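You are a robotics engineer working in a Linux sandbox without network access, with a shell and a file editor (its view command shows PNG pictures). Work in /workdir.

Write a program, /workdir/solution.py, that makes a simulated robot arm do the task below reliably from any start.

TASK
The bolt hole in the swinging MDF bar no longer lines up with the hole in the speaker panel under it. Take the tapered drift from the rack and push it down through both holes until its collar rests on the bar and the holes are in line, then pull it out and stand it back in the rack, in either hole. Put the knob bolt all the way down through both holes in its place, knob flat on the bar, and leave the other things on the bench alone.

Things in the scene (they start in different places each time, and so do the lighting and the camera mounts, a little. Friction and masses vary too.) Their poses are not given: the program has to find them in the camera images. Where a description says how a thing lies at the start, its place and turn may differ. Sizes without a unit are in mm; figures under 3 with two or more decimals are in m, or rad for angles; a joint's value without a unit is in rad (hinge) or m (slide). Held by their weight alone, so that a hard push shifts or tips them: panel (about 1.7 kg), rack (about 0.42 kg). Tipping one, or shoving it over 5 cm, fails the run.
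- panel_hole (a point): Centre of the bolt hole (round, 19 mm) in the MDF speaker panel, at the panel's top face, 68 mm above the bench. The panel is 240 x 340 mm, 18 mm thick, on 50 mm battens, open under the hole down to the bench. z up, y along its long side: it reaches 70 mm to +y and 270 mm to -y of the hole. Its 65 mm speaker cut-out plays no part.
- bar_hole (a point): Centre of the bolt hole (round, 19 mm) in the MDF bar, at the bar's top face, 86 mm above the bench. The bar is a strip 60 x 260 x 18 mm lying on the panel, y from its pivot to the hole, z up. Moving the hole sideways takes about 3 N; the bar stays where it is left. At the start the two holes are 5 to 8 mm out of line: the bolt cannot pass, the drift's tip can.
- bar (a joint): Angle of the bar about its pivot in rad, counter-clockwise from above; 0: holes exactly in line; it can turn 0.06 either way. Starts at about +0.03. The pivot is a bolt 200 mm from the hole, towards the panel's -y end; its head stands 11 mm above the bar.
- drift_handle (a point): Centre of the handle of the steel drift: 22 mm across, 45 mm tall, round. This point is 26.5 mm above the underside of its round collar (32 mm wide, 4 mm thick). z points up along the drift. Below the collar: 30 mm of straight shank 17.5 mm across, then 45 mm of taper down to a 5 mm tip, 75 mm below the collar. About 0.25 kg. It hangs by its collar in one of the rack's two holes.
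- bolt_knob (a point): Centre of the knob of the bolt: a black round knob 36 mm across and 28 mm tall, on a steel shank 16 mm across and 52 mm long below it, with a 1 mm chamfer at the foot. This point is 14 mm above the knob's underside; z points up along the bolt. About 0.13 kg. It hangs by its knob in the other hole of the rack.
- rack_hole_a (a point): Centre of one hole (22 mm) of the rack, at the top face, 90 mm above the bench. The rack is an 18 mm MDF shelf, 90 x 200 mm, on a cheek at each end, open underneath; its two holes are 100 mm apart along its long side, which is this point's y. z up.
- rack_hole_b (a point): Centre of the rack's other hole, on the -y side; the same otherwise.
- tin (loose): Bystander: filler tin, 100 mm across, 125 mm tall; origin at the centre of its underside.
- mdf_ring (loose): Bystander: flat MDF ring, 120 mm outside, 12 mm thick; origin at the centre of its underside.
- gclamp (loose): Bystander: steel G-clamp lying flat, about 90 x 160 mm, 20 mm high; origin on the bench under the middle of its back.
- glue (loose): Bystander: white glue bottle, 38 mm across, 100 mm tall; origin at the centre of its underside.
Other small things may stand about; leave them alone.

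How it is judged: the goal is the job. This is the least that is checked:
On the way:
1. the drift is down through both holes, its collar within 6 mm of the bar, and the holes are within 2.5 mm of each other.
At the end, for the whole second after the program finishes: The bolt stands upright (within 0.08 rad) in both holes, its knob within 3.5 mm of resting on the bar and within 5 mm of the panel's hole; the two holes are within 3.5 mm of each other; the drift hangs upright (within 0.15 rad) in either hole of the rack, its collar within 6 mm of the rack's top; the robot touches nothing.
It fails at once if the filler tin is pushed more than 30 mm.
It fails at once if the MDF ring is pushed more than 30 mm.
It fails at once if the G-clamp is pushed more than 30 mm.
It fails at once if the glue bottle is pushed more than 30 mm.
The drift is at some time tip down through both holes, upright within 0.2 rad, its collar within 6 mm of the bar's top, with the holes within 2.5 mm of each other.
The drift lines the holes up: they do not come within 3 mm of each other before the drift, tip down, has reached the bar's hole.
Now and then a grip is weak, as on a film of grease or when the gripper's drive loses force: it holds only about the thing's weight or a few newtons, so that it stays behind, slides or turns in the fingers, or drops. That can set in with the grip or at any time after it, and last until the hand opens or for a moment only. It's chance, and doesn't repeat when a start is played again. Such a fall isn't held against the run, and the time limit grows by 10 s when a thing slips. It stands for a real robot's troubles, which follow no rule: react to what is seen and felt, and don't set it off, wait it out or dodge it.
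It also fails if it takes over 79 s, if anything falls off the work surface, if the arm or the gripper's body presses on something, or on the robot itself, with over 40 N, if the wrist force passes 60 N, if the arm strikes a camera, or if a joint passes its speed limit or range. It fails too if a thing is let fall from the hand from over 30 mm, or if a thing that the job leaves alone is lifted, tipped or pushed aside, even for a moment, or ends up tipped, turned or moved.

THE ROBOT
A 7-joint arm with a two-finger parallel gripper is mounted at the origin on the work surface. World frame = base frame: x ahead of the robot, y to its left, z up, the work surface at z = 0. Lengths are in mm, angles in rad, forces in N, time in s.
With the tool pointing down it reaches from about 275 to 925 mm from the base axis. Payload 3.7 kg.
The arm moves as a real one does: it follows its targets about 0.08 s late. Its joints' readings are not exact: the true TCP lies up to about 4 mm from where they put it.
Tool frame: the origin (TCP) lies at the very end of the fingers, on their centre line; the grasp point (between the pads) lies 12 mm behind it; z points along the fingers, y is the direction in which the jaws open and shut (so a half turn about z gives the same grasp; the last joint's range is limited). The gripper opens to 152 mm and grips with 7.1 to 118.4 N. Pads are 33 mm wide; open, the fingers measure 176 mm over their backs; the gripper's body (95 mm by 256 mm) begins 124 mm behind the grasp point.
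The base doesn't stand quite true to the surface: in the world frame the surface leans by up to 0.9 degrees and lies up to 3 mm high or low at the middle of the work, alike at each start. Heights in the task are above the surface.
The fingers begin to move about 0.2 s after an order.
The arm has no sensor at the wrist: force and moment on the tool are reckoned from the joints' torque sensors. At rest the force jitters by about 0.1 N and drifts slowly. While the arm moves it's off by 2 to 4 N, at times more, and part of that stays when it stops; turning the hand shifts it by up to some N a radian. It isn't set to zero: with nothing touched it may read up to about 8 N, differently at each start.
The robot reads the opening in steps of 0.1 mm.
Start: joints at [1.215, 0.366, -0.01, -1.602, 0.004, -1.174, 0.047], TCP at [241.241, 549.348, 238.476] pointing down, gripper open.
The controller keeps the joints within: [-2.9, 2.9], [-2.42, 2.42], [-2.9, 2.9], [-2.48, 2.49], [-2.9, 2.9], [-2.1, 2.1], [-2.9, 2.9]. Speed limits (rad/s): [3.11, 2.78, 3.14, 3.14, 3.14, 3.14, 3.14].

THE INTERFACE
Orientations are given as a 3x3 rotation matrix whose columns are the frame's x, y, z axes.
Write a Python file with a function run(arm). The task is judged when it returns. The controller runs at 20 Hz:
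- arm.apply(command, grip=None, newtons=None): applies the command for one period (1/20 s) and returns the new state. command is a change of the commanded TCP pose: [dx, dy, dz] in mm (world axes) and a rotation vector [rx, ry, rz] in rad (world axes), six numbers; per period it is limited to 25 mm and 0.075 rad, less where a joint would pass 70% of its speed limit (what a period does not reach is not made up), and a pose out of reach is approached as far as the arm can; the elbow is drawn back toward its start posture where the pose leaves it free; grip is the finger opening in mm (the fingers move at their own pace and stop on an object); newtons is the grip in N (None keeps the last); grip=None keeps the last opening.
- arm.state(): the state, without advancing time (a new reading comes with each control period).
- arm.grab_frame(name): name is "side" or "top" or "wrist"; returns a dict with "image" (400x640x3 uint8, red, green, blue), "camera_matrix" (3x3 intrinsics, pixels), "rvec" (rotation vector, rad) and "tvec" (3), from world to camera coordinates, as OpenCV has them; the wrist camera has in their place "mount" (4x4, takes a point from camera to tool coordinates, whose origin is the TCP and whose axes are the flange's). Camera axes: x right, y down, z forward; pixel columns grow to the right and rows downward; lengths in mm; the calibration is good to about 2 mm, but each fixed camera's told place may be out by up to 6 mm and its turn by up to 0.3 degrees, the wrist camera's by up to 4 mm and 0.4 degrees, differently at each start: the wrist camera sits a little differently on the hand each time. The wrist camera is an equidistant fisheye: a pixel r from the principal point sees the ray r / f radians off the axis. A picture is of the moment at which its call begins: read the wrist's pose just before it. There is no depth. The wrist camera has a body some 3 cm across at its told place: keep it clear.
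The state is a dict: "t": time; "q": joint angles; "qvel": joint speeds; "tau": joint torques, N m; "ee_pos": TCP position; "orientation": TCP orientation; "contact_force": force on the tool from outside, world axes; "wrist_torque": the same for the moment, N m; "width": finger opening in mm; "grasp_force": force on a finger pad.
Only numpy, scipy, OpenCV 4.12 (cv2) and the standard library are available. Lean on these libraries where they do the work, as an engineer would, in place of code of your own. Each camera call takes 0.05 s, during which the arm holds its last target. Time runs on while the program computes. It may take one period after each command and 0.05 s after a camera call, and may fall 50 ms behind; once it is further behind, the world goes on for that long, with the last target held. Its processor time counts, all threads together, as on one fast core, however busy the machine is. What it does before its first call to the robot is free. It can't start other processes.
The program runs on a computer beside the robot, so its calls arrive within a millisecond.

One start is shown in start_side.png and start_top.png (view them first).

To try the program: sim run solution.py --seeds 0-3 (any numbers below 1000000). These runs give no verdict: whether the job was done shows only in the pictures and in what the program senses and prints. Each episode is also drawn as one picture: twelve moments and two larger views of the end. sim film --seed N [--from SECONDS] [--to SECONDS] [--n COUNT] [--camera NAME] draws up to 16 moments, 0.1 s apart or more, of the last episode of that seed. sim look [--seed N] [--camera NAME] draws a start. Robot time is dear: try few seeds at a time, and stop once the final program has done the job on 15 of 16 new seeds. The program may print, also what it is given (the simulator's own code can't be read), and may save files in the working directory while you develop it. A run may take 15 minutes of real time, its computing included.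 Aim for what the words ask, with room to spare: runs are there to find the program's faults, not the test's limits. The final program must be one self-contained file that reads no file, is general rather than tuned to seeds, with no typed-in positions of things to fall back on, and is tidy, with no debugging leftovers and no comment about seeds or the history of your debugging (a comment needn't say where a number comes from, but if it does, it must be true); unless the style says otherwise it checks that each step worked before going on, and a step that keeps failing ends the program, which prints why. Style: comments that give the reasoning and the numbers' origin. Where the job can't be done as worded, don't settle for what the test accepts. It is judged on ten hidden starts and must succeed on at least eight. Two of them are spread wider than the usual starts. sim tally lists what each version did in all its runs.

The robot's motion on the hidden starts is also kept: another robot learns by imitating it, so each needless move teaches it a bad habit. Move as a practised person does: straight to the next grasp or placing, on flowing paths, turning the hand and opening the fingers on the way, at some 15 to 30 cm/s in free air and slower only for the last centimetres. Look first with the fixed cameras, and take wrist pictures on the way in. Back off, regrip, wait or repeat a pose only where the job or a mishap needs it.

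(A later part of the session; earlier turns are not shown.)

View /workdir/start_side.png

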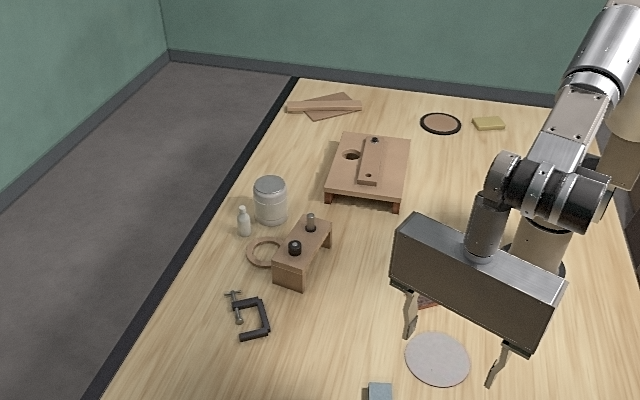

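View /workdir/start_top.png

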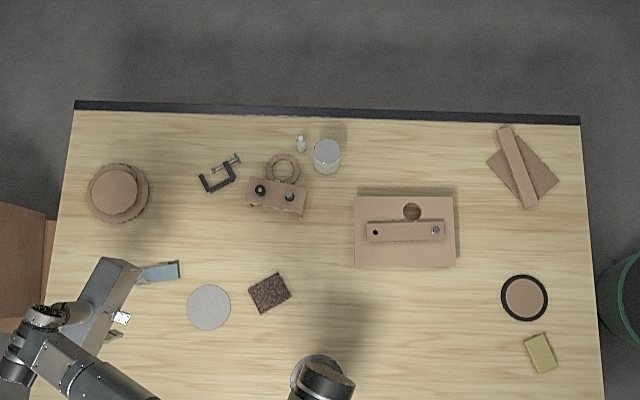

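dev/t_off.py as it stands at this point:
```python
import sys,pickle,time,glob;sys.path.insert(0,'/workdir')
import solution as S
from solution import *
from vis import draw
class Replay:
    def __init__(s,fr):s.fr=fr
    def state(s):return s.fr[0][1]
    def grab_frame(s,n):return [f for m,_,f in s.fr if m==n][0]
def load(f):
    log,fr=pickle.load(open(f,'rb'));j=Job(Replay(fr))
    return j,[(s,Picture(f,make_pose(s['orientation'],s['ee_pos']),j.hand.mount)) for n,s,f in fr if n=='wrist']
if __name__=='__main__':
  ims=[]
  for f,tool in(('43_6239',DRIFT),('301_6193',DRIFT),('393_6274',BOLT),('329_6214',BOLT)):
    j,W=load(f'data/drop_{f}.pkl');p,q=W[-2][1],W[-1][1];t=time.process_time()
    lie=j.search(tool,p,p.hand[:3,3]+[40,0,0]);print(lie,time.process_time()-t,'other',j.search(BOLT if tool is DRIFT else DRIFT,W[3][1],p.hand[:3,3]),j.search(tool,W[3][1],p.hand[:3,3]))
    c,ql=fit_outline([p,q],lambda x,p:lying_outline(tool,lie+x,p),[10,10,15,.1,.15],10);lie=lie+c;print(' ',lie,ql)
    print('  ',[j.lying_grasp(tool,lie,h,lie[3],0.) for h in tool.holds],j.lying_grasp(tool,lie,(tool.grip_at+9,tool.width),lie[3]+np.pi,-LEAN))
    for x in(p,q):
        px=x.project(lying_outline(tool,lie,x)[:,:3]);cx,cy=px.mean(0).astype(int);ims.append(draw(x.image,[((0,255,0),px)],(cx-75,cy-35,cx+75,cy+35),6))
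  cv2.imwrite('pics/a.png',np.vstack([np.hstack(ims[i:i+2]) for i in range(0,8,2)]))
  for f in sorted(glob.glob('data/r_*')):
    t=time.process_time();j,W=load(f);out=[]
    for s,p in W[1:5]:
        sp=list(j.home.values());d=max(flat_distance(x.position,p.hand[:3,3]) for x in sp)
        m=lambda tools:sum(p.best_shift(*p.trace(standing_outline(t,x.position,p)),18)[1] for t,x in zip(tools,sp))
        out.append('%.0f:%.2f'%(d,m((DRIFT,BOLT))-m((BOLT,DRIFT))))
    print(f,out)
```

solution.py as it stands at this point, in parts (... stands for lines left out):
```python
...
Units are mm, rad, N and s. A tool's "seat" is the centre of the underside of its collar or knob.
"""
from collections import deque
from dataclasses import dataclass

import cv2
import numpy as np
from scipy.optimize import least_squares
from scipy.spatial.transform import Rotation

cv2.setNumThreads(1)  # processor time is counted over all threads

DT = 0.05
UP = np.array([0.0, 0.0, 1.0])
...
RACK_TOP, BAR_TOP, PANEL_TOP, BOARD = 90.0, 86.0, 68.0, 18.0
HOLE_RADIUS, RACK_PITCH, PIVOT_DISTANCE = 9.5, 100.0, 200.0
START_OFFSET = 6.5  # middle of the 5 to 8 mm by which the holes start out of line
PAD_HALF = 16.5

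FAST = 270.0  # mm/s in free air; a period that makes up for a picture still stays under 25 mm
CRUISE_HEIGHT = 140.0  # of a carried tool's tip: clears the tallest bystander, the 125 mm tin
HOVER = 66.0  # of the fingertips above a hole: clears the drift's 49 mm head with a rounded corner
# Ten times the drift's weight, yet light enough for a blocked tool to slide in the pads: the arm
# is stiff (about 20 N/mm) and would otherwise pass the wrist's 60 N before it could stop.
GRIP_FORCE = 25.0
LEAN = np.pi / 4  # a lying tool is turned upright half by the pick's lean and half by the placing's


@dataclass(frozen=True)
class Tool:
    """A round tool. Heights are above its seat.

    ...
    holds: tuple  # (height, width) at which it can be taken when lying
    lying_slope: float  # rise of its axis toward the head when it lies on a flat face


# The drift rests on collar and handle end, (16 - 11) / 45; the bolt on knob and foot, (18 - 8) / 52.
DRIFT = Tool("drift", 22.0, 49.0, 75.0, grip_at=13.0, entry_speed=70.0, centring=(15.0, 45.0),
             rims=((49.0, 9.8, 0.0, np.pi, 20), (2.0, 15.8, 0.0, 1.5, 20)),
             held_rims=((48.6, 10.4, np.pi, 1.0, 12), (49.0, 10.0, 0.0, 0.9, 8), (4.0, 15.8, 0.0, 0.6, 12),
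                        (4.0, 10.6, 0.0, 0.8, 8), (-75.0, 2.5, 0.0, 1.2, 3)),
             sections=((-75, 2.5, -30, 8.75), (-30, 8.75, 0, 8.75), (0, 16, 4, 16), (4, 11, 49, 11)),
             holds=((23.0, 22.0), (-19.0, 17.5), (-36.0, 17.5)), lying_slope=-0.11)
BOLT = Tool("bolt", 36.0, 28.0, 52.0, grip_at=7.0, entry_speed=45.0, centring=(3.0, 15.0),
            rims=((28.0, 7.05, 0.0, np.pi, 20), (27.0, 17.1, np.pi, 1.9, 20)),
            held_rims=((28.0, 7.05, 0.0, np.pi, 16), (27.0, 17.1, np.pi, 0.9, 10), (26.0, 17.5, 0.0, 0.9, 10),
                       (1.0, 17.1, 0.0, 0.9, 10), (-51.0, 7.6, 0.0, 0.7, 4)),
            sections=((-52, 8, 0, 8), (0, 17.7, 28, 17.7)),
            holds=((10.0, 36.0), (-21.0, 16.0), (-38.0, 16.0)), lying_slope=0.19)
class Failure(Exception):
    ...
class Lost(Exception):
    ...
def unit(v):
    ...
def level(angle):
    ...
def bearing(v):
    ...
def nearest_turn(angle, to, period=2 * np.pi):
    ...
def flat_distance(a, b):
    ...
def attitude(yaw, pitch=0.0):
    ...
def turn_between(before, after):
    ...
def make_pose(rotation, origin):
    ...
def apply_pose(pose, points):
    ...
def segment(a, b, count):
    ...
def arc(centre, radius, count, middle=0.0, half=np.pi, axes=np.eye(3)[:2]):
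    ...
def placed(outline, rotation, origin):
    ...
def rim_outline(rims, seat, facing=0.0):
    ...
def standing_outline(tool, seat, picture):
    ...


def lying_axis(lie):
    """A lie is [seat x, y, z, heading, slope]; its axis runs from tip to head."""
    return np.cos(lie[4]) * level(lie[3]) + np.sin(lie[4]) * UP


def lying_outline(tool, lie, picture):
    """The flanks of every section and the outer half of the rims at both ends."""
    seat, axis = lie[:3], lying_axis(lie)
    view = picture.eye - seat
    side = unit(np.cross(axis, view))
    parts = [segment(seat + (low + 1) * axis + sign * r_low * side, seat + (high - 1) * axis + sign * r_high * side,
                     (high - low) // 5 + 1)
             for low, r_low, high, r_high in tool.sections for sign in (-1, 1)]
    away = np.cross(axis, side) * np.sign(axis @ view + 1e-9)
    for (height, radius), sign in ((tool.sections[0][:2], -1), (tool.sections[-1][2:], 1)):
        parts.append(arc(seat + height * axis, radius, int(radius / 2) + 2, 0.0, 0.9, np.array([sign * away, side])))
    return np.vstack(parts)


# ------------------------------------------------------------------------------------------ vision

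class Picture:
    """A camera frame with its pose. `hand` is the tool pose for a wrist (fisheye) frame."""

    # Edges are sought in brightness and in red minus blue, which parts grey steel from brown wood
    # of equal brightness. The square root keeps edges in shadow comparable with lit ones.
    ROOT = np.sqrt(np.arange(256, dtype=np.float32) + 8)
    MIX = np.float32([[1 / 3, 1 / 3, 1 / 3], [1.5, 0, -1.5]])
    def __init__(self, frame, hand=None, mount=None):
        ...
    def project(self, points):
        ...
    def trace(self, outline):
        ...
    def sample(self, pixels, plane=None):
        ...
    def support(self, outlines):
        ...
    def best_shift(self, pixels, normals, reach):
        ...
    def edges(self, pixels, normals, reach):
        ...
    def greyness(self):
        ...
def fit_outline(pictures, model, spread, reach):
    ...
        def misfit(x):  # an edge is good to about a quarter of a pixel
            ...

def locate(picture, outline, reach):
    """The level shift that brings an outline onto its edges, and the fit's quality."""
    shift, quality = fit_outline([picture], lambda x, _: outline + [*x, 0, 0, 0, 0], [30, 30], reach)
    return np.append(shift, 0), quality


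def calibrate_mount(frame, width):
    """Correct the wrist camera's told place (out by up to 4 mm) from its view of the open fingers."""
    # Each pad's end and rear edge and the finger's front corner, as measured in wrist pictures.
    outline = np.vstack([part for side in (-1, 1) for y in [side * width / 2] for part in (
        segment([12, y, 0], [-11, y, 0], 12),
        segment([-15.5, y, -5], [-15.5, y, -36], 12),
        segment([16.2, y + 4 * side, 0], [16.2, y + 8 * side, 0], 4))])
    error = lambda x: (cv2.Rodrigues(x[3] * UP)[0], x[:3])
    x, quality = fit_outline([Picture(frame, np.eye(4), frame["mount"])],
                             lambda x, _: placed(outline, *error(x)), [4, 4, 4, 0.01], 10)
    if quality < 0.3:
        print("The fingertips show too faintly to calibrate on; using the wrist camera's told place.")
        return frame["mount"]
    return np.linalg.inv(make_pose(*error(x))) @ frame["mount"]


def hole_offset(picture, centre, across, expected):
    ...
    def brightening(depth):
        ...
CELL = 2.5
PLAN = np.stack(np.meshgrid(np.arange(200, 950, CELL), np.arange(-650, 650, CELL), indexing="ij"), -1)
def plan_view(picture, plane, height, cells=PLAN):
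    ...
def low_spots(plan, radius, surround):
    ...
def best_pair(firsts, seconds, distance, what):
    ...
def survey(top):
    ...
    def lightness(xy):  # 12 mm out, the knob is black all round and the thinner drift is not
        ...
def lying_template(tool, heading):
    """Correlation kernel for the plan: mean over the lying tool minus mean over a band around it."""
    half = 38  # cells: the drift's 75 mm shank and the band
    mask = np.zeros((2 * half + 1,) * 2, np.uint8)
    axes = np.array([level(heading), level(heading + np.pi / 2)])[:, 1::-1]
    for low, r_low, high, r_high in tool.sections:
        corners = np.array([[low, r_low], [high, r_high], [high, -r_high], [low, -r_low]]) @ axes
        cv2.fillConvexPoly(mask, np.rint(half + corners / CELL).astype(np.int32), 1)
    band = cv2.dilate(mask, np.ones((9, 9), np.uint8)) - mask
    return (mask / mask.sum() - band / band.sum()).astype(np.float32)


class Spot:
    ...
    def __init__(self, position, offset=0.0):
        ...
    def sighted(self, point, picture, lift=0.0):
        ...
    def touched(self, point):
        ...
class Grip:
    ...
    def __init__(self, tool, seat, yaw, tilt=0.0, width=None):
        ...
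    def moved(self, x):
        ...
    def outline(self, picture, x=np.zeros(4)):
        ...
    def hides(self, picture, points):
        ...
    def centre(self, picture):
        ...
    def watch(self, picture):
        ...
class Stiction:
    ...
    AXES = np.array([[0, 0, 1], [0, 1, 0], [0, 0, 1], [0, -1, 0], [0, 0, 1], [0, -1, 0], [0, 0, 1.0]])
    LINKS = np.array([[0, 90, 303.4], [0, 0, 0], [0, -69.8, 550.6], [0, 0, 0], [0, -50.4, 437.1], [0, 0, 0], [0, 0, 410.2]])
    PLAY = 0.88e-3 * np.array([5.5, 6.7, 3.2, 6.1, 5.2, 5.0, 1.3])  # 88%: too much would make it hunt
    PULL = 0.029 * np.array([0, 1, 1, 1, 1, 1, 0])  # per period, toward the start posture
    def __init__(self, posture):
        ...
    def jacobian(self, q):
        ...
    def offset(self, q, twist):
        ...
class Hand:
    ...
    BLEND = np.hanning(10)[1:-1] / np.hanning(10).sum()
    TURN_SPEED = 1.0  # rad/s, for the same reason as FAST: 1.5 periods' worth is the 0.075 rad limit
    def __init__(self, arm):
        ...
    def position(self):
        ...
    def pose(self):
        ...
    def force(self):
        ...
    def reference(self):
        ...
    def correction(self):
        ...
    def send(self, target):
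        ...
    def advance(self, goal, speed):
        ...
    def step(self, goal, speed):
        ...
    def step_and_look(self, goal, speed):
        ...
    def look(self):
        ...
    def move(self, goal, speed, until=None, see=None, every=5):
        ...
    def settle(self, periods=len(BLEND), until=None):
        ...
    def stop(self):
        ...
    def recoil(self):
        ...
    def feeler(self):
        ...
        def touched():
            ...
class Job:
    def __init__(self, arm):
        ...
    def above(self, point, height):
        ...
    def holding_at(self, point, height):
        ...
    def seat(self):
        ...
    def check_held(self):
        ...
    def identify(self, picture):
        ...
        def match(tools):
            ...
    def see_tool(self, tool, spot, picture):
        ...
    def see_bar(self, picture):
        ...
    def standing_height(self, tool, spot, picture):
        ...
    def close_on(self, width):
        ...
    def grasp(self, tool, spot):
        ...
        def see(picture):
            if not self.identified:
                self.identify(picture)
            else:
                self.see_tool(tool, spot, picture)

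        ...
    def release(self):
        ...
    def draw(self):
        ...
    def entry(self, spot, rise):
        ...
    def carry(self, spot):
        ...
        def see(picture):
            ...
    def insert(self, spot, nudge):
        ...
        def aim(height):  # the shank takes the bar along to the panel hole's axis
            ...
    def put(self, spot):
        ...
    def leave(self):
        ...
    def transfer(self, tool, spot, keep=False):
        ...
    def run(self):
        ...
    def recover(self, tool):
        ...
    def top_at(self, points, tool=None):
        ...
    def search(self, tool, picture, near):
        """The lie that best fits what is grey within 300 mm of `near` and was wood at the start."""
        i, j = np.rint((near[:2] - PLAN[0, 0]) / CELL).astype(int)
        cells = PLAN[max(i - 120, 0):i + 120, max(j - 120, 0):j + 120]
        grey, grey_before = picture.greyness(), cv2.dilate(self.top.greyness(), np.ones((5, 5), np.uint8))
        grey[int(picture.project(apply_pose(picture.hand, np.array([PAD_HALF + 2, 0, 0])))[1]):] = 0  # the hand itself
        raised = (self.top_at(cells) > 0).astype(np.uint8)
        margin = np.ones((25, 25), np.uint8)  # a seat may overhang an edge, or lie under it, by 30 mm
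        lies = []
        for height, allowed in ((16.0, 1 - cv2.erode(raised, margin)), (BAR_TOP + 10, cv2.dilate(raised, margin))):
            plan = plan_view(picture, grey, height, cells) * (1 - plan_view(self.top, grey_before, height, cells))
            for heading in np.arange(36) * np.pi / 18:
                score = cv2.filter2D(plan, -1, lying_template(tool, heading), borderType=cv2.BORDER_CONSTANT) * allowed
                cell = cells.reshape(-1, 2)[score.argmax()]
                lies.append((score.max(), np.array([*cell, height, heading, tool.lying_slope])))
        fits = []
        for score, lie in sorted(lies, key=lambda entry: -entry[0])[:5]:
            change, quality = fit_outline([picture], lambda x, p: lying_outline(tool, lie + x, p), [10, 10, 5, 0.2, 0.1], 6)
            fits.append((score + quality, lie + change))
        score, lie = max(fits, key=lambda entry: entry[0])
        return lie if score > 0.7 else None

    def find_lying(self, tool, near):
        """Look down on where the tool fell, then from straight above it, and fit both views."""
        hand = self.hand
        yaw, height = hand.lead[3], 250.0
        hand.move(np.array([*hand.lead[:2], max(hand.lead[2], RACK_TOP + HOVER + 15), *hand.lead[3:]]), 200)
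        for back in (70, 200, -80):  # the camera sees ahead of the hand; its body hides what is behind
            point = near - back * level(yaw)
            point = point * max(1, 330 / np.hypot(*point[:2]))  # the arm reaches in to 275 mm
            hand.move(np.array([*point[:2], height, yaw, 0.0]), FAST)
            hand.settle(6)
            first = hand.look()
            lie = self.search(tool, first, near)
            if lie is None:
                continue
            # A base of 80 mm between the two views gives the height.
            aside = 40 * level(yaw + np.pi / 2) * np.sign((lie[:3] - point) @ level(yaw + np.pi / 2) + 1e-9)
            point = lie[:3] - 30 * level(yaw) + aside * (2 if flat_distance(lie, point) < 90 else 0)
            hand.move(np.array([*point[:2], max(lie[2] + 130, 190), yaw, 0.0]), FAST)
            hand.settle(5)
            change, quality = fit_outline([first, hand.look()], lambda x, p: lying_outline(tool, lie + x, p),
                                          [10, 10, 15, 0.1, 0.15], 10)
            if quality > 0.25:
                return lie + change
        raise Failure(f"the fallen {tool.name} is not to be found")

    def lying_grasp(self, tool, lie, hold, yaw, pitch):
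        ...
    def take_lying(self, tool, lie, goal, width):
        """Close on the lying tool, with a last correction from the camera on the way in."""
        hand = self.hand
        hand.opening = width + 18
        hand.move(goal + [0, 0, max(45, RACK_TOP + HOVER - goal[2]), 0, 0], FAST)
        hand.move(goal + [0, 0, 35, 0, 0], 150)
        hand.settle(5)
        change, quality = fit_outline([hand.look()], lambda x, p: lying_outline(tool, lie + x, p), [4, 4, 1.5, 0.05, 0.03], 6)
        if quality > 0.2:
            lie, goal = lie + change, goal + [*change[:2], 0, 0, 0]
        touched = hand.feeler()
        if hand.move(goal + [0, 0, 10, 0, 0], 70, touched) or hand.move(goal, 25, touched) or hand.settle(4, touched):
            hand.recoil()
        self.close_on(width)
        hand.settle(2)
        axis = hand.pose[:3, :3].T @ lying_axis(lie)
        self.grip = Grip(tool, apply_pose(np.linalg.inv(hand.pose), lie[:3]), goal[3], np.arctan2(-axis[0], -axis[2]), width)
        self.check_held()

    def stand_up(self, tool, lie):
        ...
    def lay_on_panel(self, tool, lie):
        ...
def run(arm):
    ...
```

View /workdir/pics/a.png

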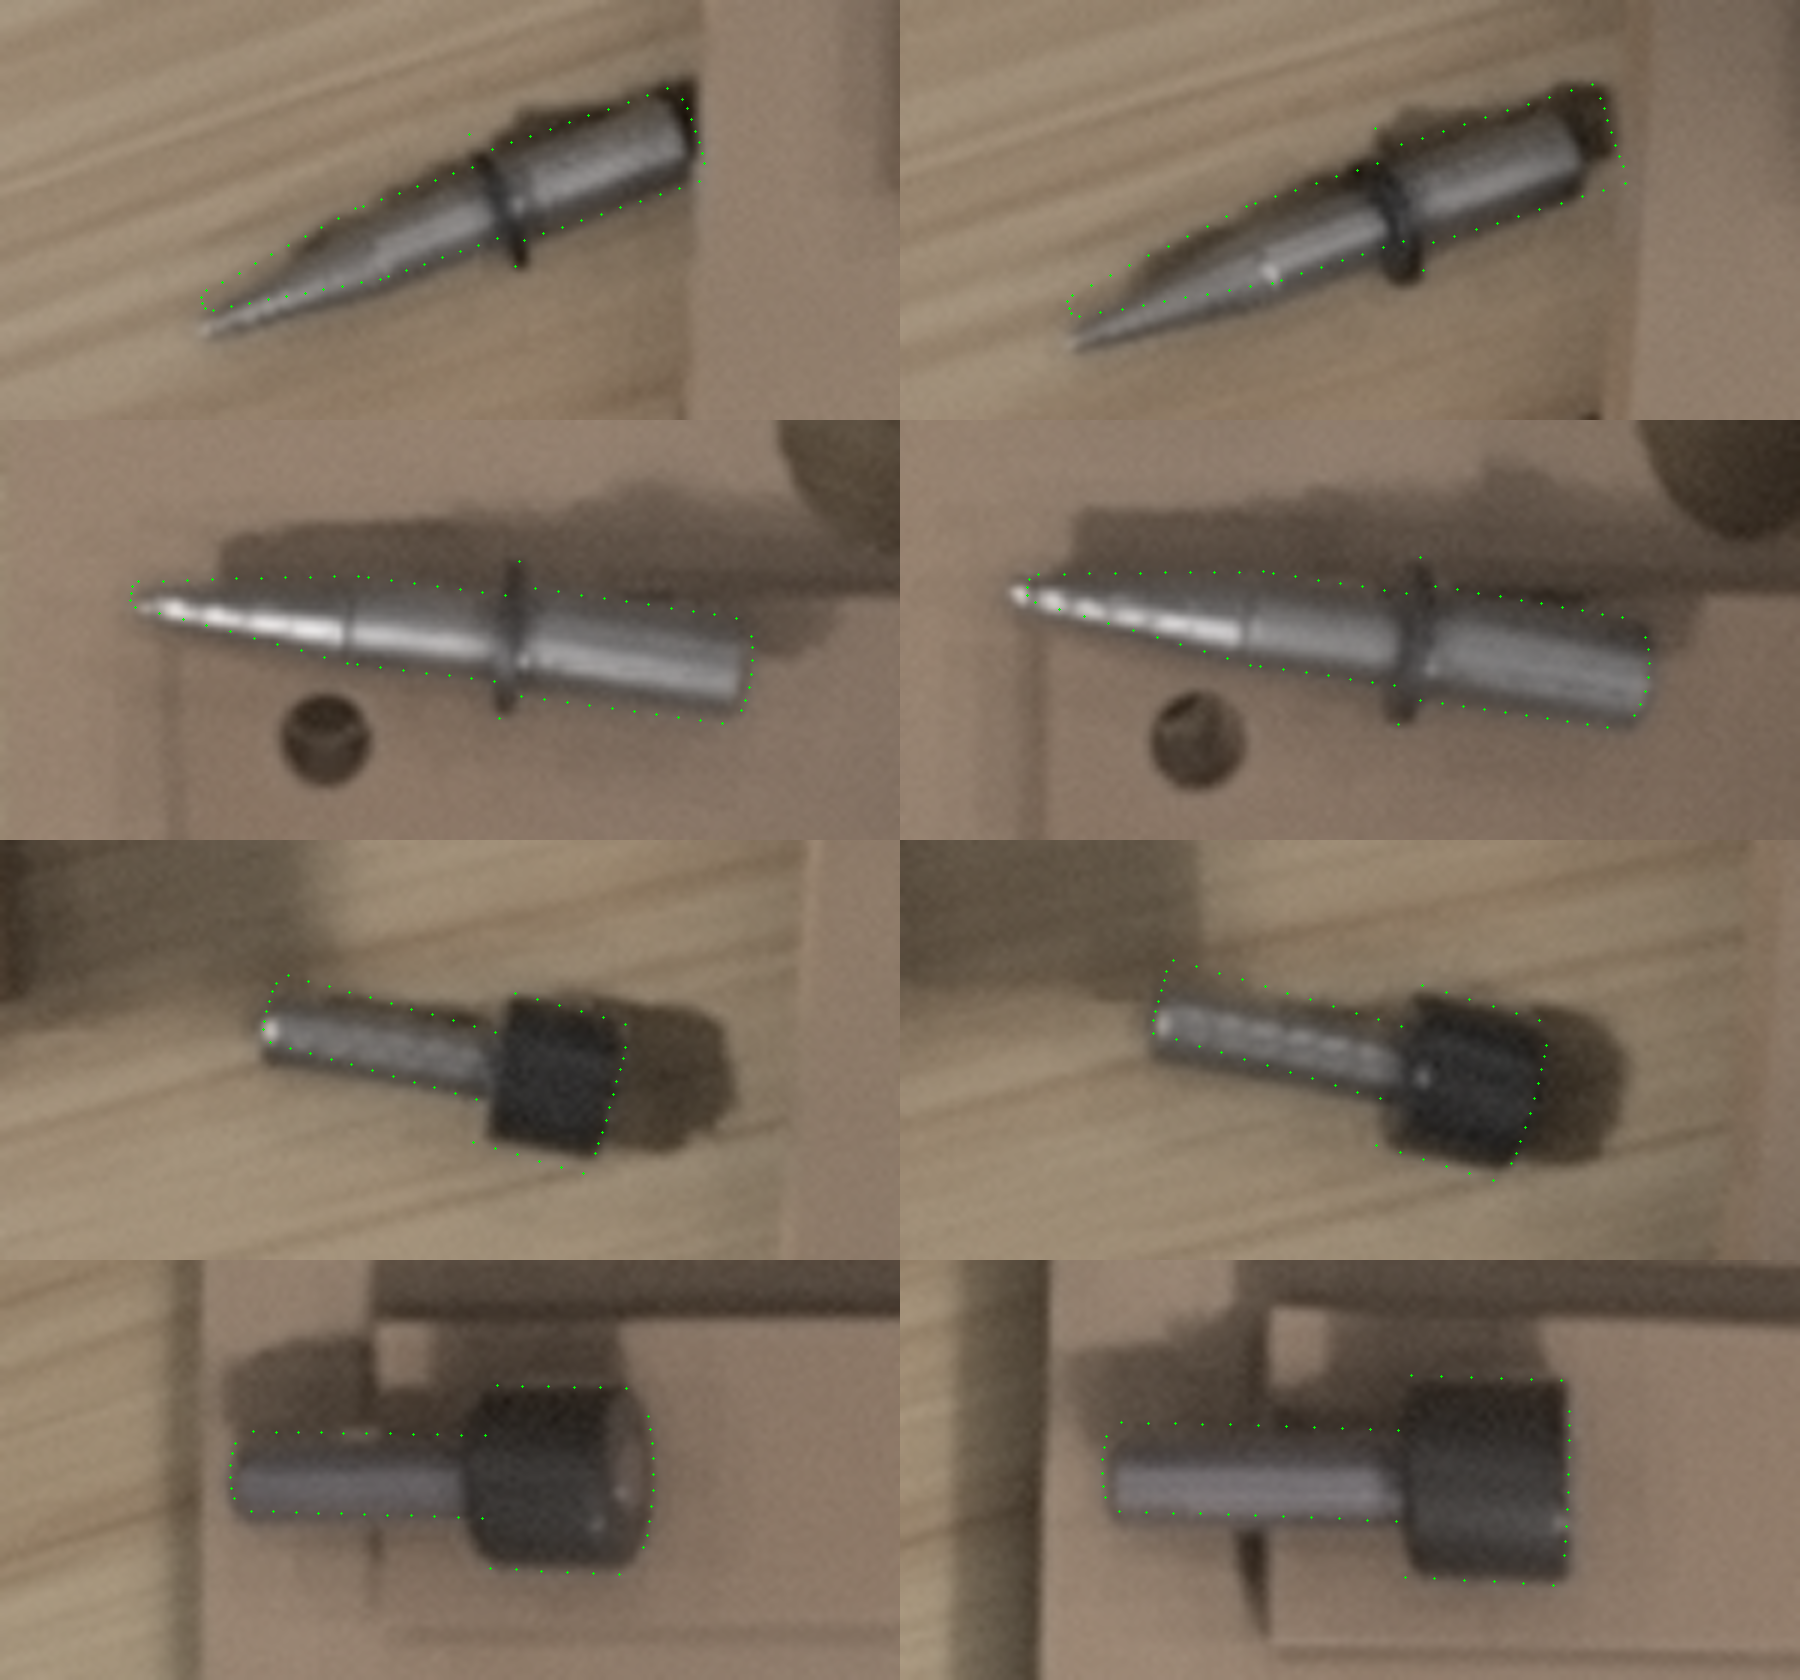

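```bash
cd /workdir; python3 - <<'E'
s=open('solution.py').read()
def rep(a,b):
    global s
    assert a in s,a
    s=s.replace(a,b)
a=s.index('def lying_outline');b=s.index('# ------------------------------------------------------------------------------------------ vision')
s=s[:a]+'''def lying_outline(tool, lie, picture, margin):
    """Points `margin` outside a lying tool's silhouette: each section's flanks and both end rims."""
    seat, axis = lie[:3], lying_axis(lie)
    view = picture.eye - seat
    side = unit(np.cross(axis, view))
    parts = [segment(seat + (low + 1) * axis + sign * max(r_low + margin, 0) * side,
                     seat + (high - 1) * axis + sign * (r_high + margin) * side, (high - low) // 4 + 1)
             for low, r_low, high, r_high in tool.sections for sign in (-1, 1)]
    away = np.cross(axis, side) * np.sign(axis @ view + 1e-9)
    for (height, radius), sign in ((tool.sections[0][:2], -1), (tool.sections[-1][2:], 1)):
        parts.append(arc(seat + (height + sign * margin) * axis, radius, int(radius / 2) + 3, 0.0, 0.7,
                         np.array([sign * away, side])))
    return np.vstack(parts)[:, :3]


'''+s[b:]
rep('''def calibrate_mount(''','''def fit_lying(tool, lie, pictures, spread):
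    """Refine a lie so that the tool covers grey and is surrounded by wood; also the contrast, 0 to 1.

    Edges would not do here: the tool's shadow hugs it and has stronger ones, but it stays brown.
    """
    x, greys = np.zeros(5), [picture.greyness() for picture in pictures]
    for blur, margin in ((4.0, 4.0), (1.5, 2.5)):
        planes = [cv2.GaussianBlur(grey, (0, 0), blur) for grey in greys]

        def contrast(x):
            inside, outside = (np.concatenate([
                ndimage.map_coordinates(plane, picture.project(lying_outline(tool, lie + x, picture, m)).T[::-1], float, 1)
                for picture, plane in zip(pictures, planes)]) for m in (-margin, margin))
            return inside, outside

        def misfit(x):
            inside, outside = contrast(x)
            return np.concatenate([(1 - inside) / 0.3, outside / 0.3, x / spread])

        x = least_squares(misfit, x, x_scale=[1, 1, 3, 0.02, 0.06], ftol=1e-3, max_nfev=12).x
    return lie + x, np.subtract(*contrast(x)).mean()


def calibrate_mount(''')
rep('from scipy.optimize','from scipy import ndimage\nfrom scipy.optimize')
a=s.index("        fits = []\n");b=s.index('    def find_lying')
s=s[:a]+'''        fits = [fit_lying(tool, lie, [picture], [10, 10, 2, 0.3, 0.03]) for _, lie in sorted(lies, key=lambda e: -e[0])[:3]]
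        lie, contrast = max(fits, key=lambda fit: fit[1])
        print(contrast)
        return lie if contrast > 0.4 else None

'''+s[b:]
rep('''            change, quality = fit_outline([first, hand.look()], lambda x, p: lying_outline(tool, lie + x, p),
                                          [10, 10, 15, 0.1, 0.15], 10)
            if quality > 0.25:
                return lie + change''','''            lie, contrast = fit_lying(tool, lie, [first, hand.look()], [15, 15, 15, 0.2, 0.15])
            if contrast > 0.35:
                return lie''')
rep('''        change, quality = fit_outline([hand.look()], lambda x, p: lying_outline(tool, lie + x, p), [4, 4, 1.5, 0.05, 0.03], 6)
        if quality > 0.2:
            lie, goal = lie + change, goal + [*change[:2], 0, 0, 0]''','''        closer, contrast = fit_lying(tool, lie, [hand.look()], [4, 4, 1, 0.05, 0.02])
        if contrast > 0.3:
            lie, goal = closer, goal + [*(closer - lie)[:2], 0, 0, 0]''')
rep('np.arange(36) * np.pi / 18','np.arange(24) * np.pi / 12')
rep('''            else:
                self.see_tool(tool, spot, picture)
''','''            self.see_tool(tool, spot, picture)
''')
open('solution.py','w').write(s)
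s=open('dev/t_off.py').read()
s=s[:s.index('  for f in sorted')]
rep("c,ql=fit_outline([p,q],lambda x,p:lying_outline(tool,lie+x,p),[10,10,15,.1,.15],10);lie=lie+c;","lie,ql=fit_lying(tool,lie,[p,q],[15,15,15,.2,.15]);")
rep("lying_outline(tool,lie,x)[:,:3]","lying_outline(tool,lie,x,0)")
rep("ims.append(draw(x.image,[((0,255,0),px)],(cx-75,cy-35,cx+75,cy+35),6))","ims.append(np.hstack([draw(i,[((0,255,0),px)],(cx-75,cy-35,cx+75,cy+35),3) for i in(x.image,np.dstack([x.greyness()*200]*3).astype('u1'))]))")
open('dev/t_off.py','w').write(s)
E
python3 dev/t_off.py
```

View /workdir/pics/a.png

```text
0.4787917373735934
0.27151211147315274
0.13832421822921695
[545.17 -61.65   9.62   4.79  -0.12] 1.2670713409999999 other None None
  [542.96 -64.55 -16.88   4.77  -0.33] 0.48842239067577564
   [None, None, None] None
0.6357926374276825
0.29883942748999515
0.32577457930678827
[626.41 -95.55  90.09   4.94  -0.17] 0.835911726 other None None
  [625.58 -95.36  89.94   4.94   0.09] 0.6210739542142816
   [array([ 630.73, -117.67,   89.  ,    4.94,    0.  ]), None, None] None
0.42425067827604834
0.19629587140573662
0.3120072421988967
[545.88  28.46  10.98   4.29   0.17] 0.7698461469999991 other None None
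  [544.37  25.72   2.53   4.29   0.03] 0.43753272155483564
   [None, None, None] None
0.4050375776966917
0.0
0.0
[ 479.99 -121.62   92.97    4.51    0.23] 1.0129035460000004 other None None
  [ 480.08 -112.13  104.58    4.46    0.72] 0.45736861837142995
   [array([ 478.16, -119.41,  104.15,    4.46,    0.  ]), None, None] [ 477.01 -123.79  108.09    7.6    -0.79]
```

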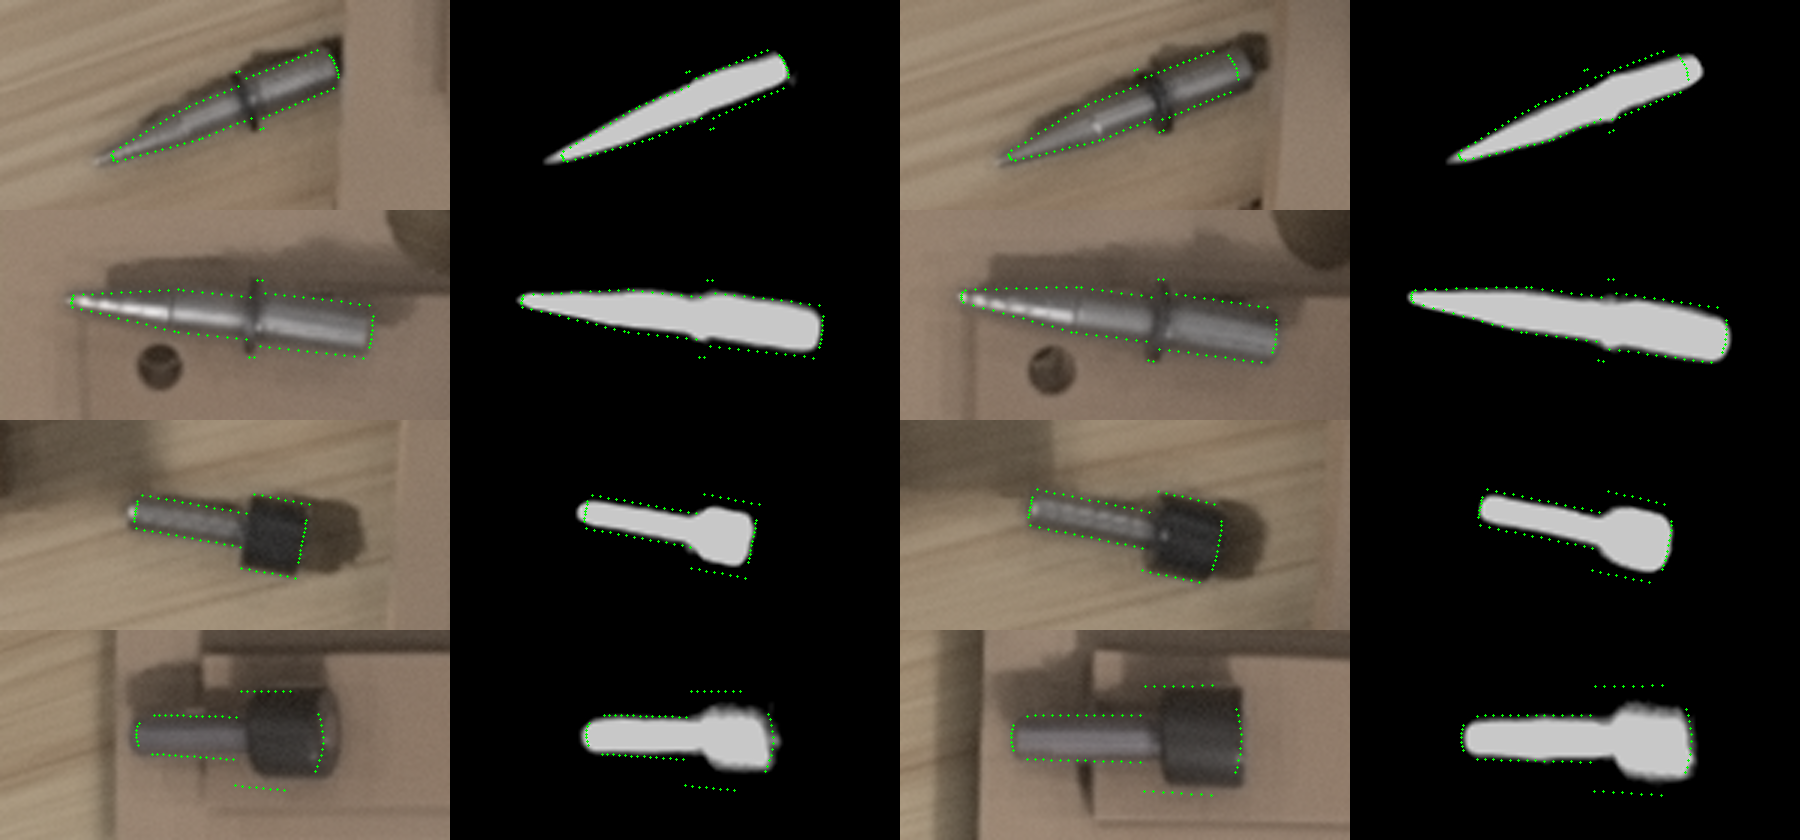

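```bash
cd /workdir; python3 - <<'E'
s=open('solution.py').read()
def rep(a,b):
    global s
    assert a in s,a
    s=s.replace(a,b)
rep('''    """Points `margin` outside a lying tool's silhouette: each section's flanks and both end rims."""''','''    """Points `margin` outside the grey of a lying tool: each section's flanks and both end rims."""''')
rep('max(r_low + margin, 0)','max(GREY_CORE * r_low + margin, 0)')
rep('(r_high + margin) * side, (high - low) // 4 + 1)','(GREY_CORE * r_high + margin) * side, (high - low) // 5 + 1)')
rep('int(radius / 2) + 3, 0.0, 0.7','8, 0.0, 0.6')
rep('[[low, r_low], [high, r_high], [high, -r_high], [low, -r_low]]) @ axes','[[low, r_low], [high, r_high], [high, -r_high], [low, -r_low]]) * [1, GREY_CORE] @ axes')
rep('''LEAN = np.pi''','''GREY_CORE = 0.72  # share of a lying tool's width that looks grey; its flanks mirror the wood
LEAN = np.pi''')
open('solution.py','w').write(s)
E
python3 dev/t_off.py
```

View /workdir/pics/a.png

```text
0.5745375265911805
0.2642765896230553
0.13222332861653913
[545.22 -61.63  11.91   4.78  -0.09] 1.2030602920000002 other None None
  [544.74 -62.3   14.71   4.77  -0.36] 0.5901469458023502
   [None, array([543.79, -44.53,  14.38,   4.77,   0.  ]), array([542.94, -28.64,  20.35,   4.77,   0.  ])] None
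0.6363864037501693
0.21790295726381664
0.31995162237098956
[626.39 -95.31  92.73   4.93  -0.16] 1.1561233700000004 other None None
  [625.38 -90.49 105.11   4.95   0.4 ] 0.6686221645223331
   [array([ 630.46, -111.02,  107.14,    4.95,    0.  ]), array([621.19, -73.52,  90.65,   4.95,   0.  ]), None] [ 630.24 -110.13  106.75    8.1    -0.79]
0.6253799173683663
0.14831053179962925
0.23055585847128893
[546.48  28.28  13.02   4.3    0.17] 1.0187686300000003 other None None
  [545.12  26.63   8.86   4.29   0.03] 0.6492283537124506
   [array([541.  ,  17.53,   3.  ,   4.29,   0.  ]), array([553.78,  45.75,   3.  ,   4.29,   0.  ]), array([560.78,  61.23,   3.  ,   4.29,   0.  ])] None
0.5057057530648159
0.0
0.0
[ 477.42 -119.82   92.91    4.43    0.24] 1.125354454 other None None
  [ 479.33 -113.45  102.65    4.44    0.65] 0.5721174267660271
   [array([ 477.21, -121.1 ,  101.72,    4.44,    0.  ]), None, None] [ 475.94 -125.69  105.37    7.58   -0.79]
```

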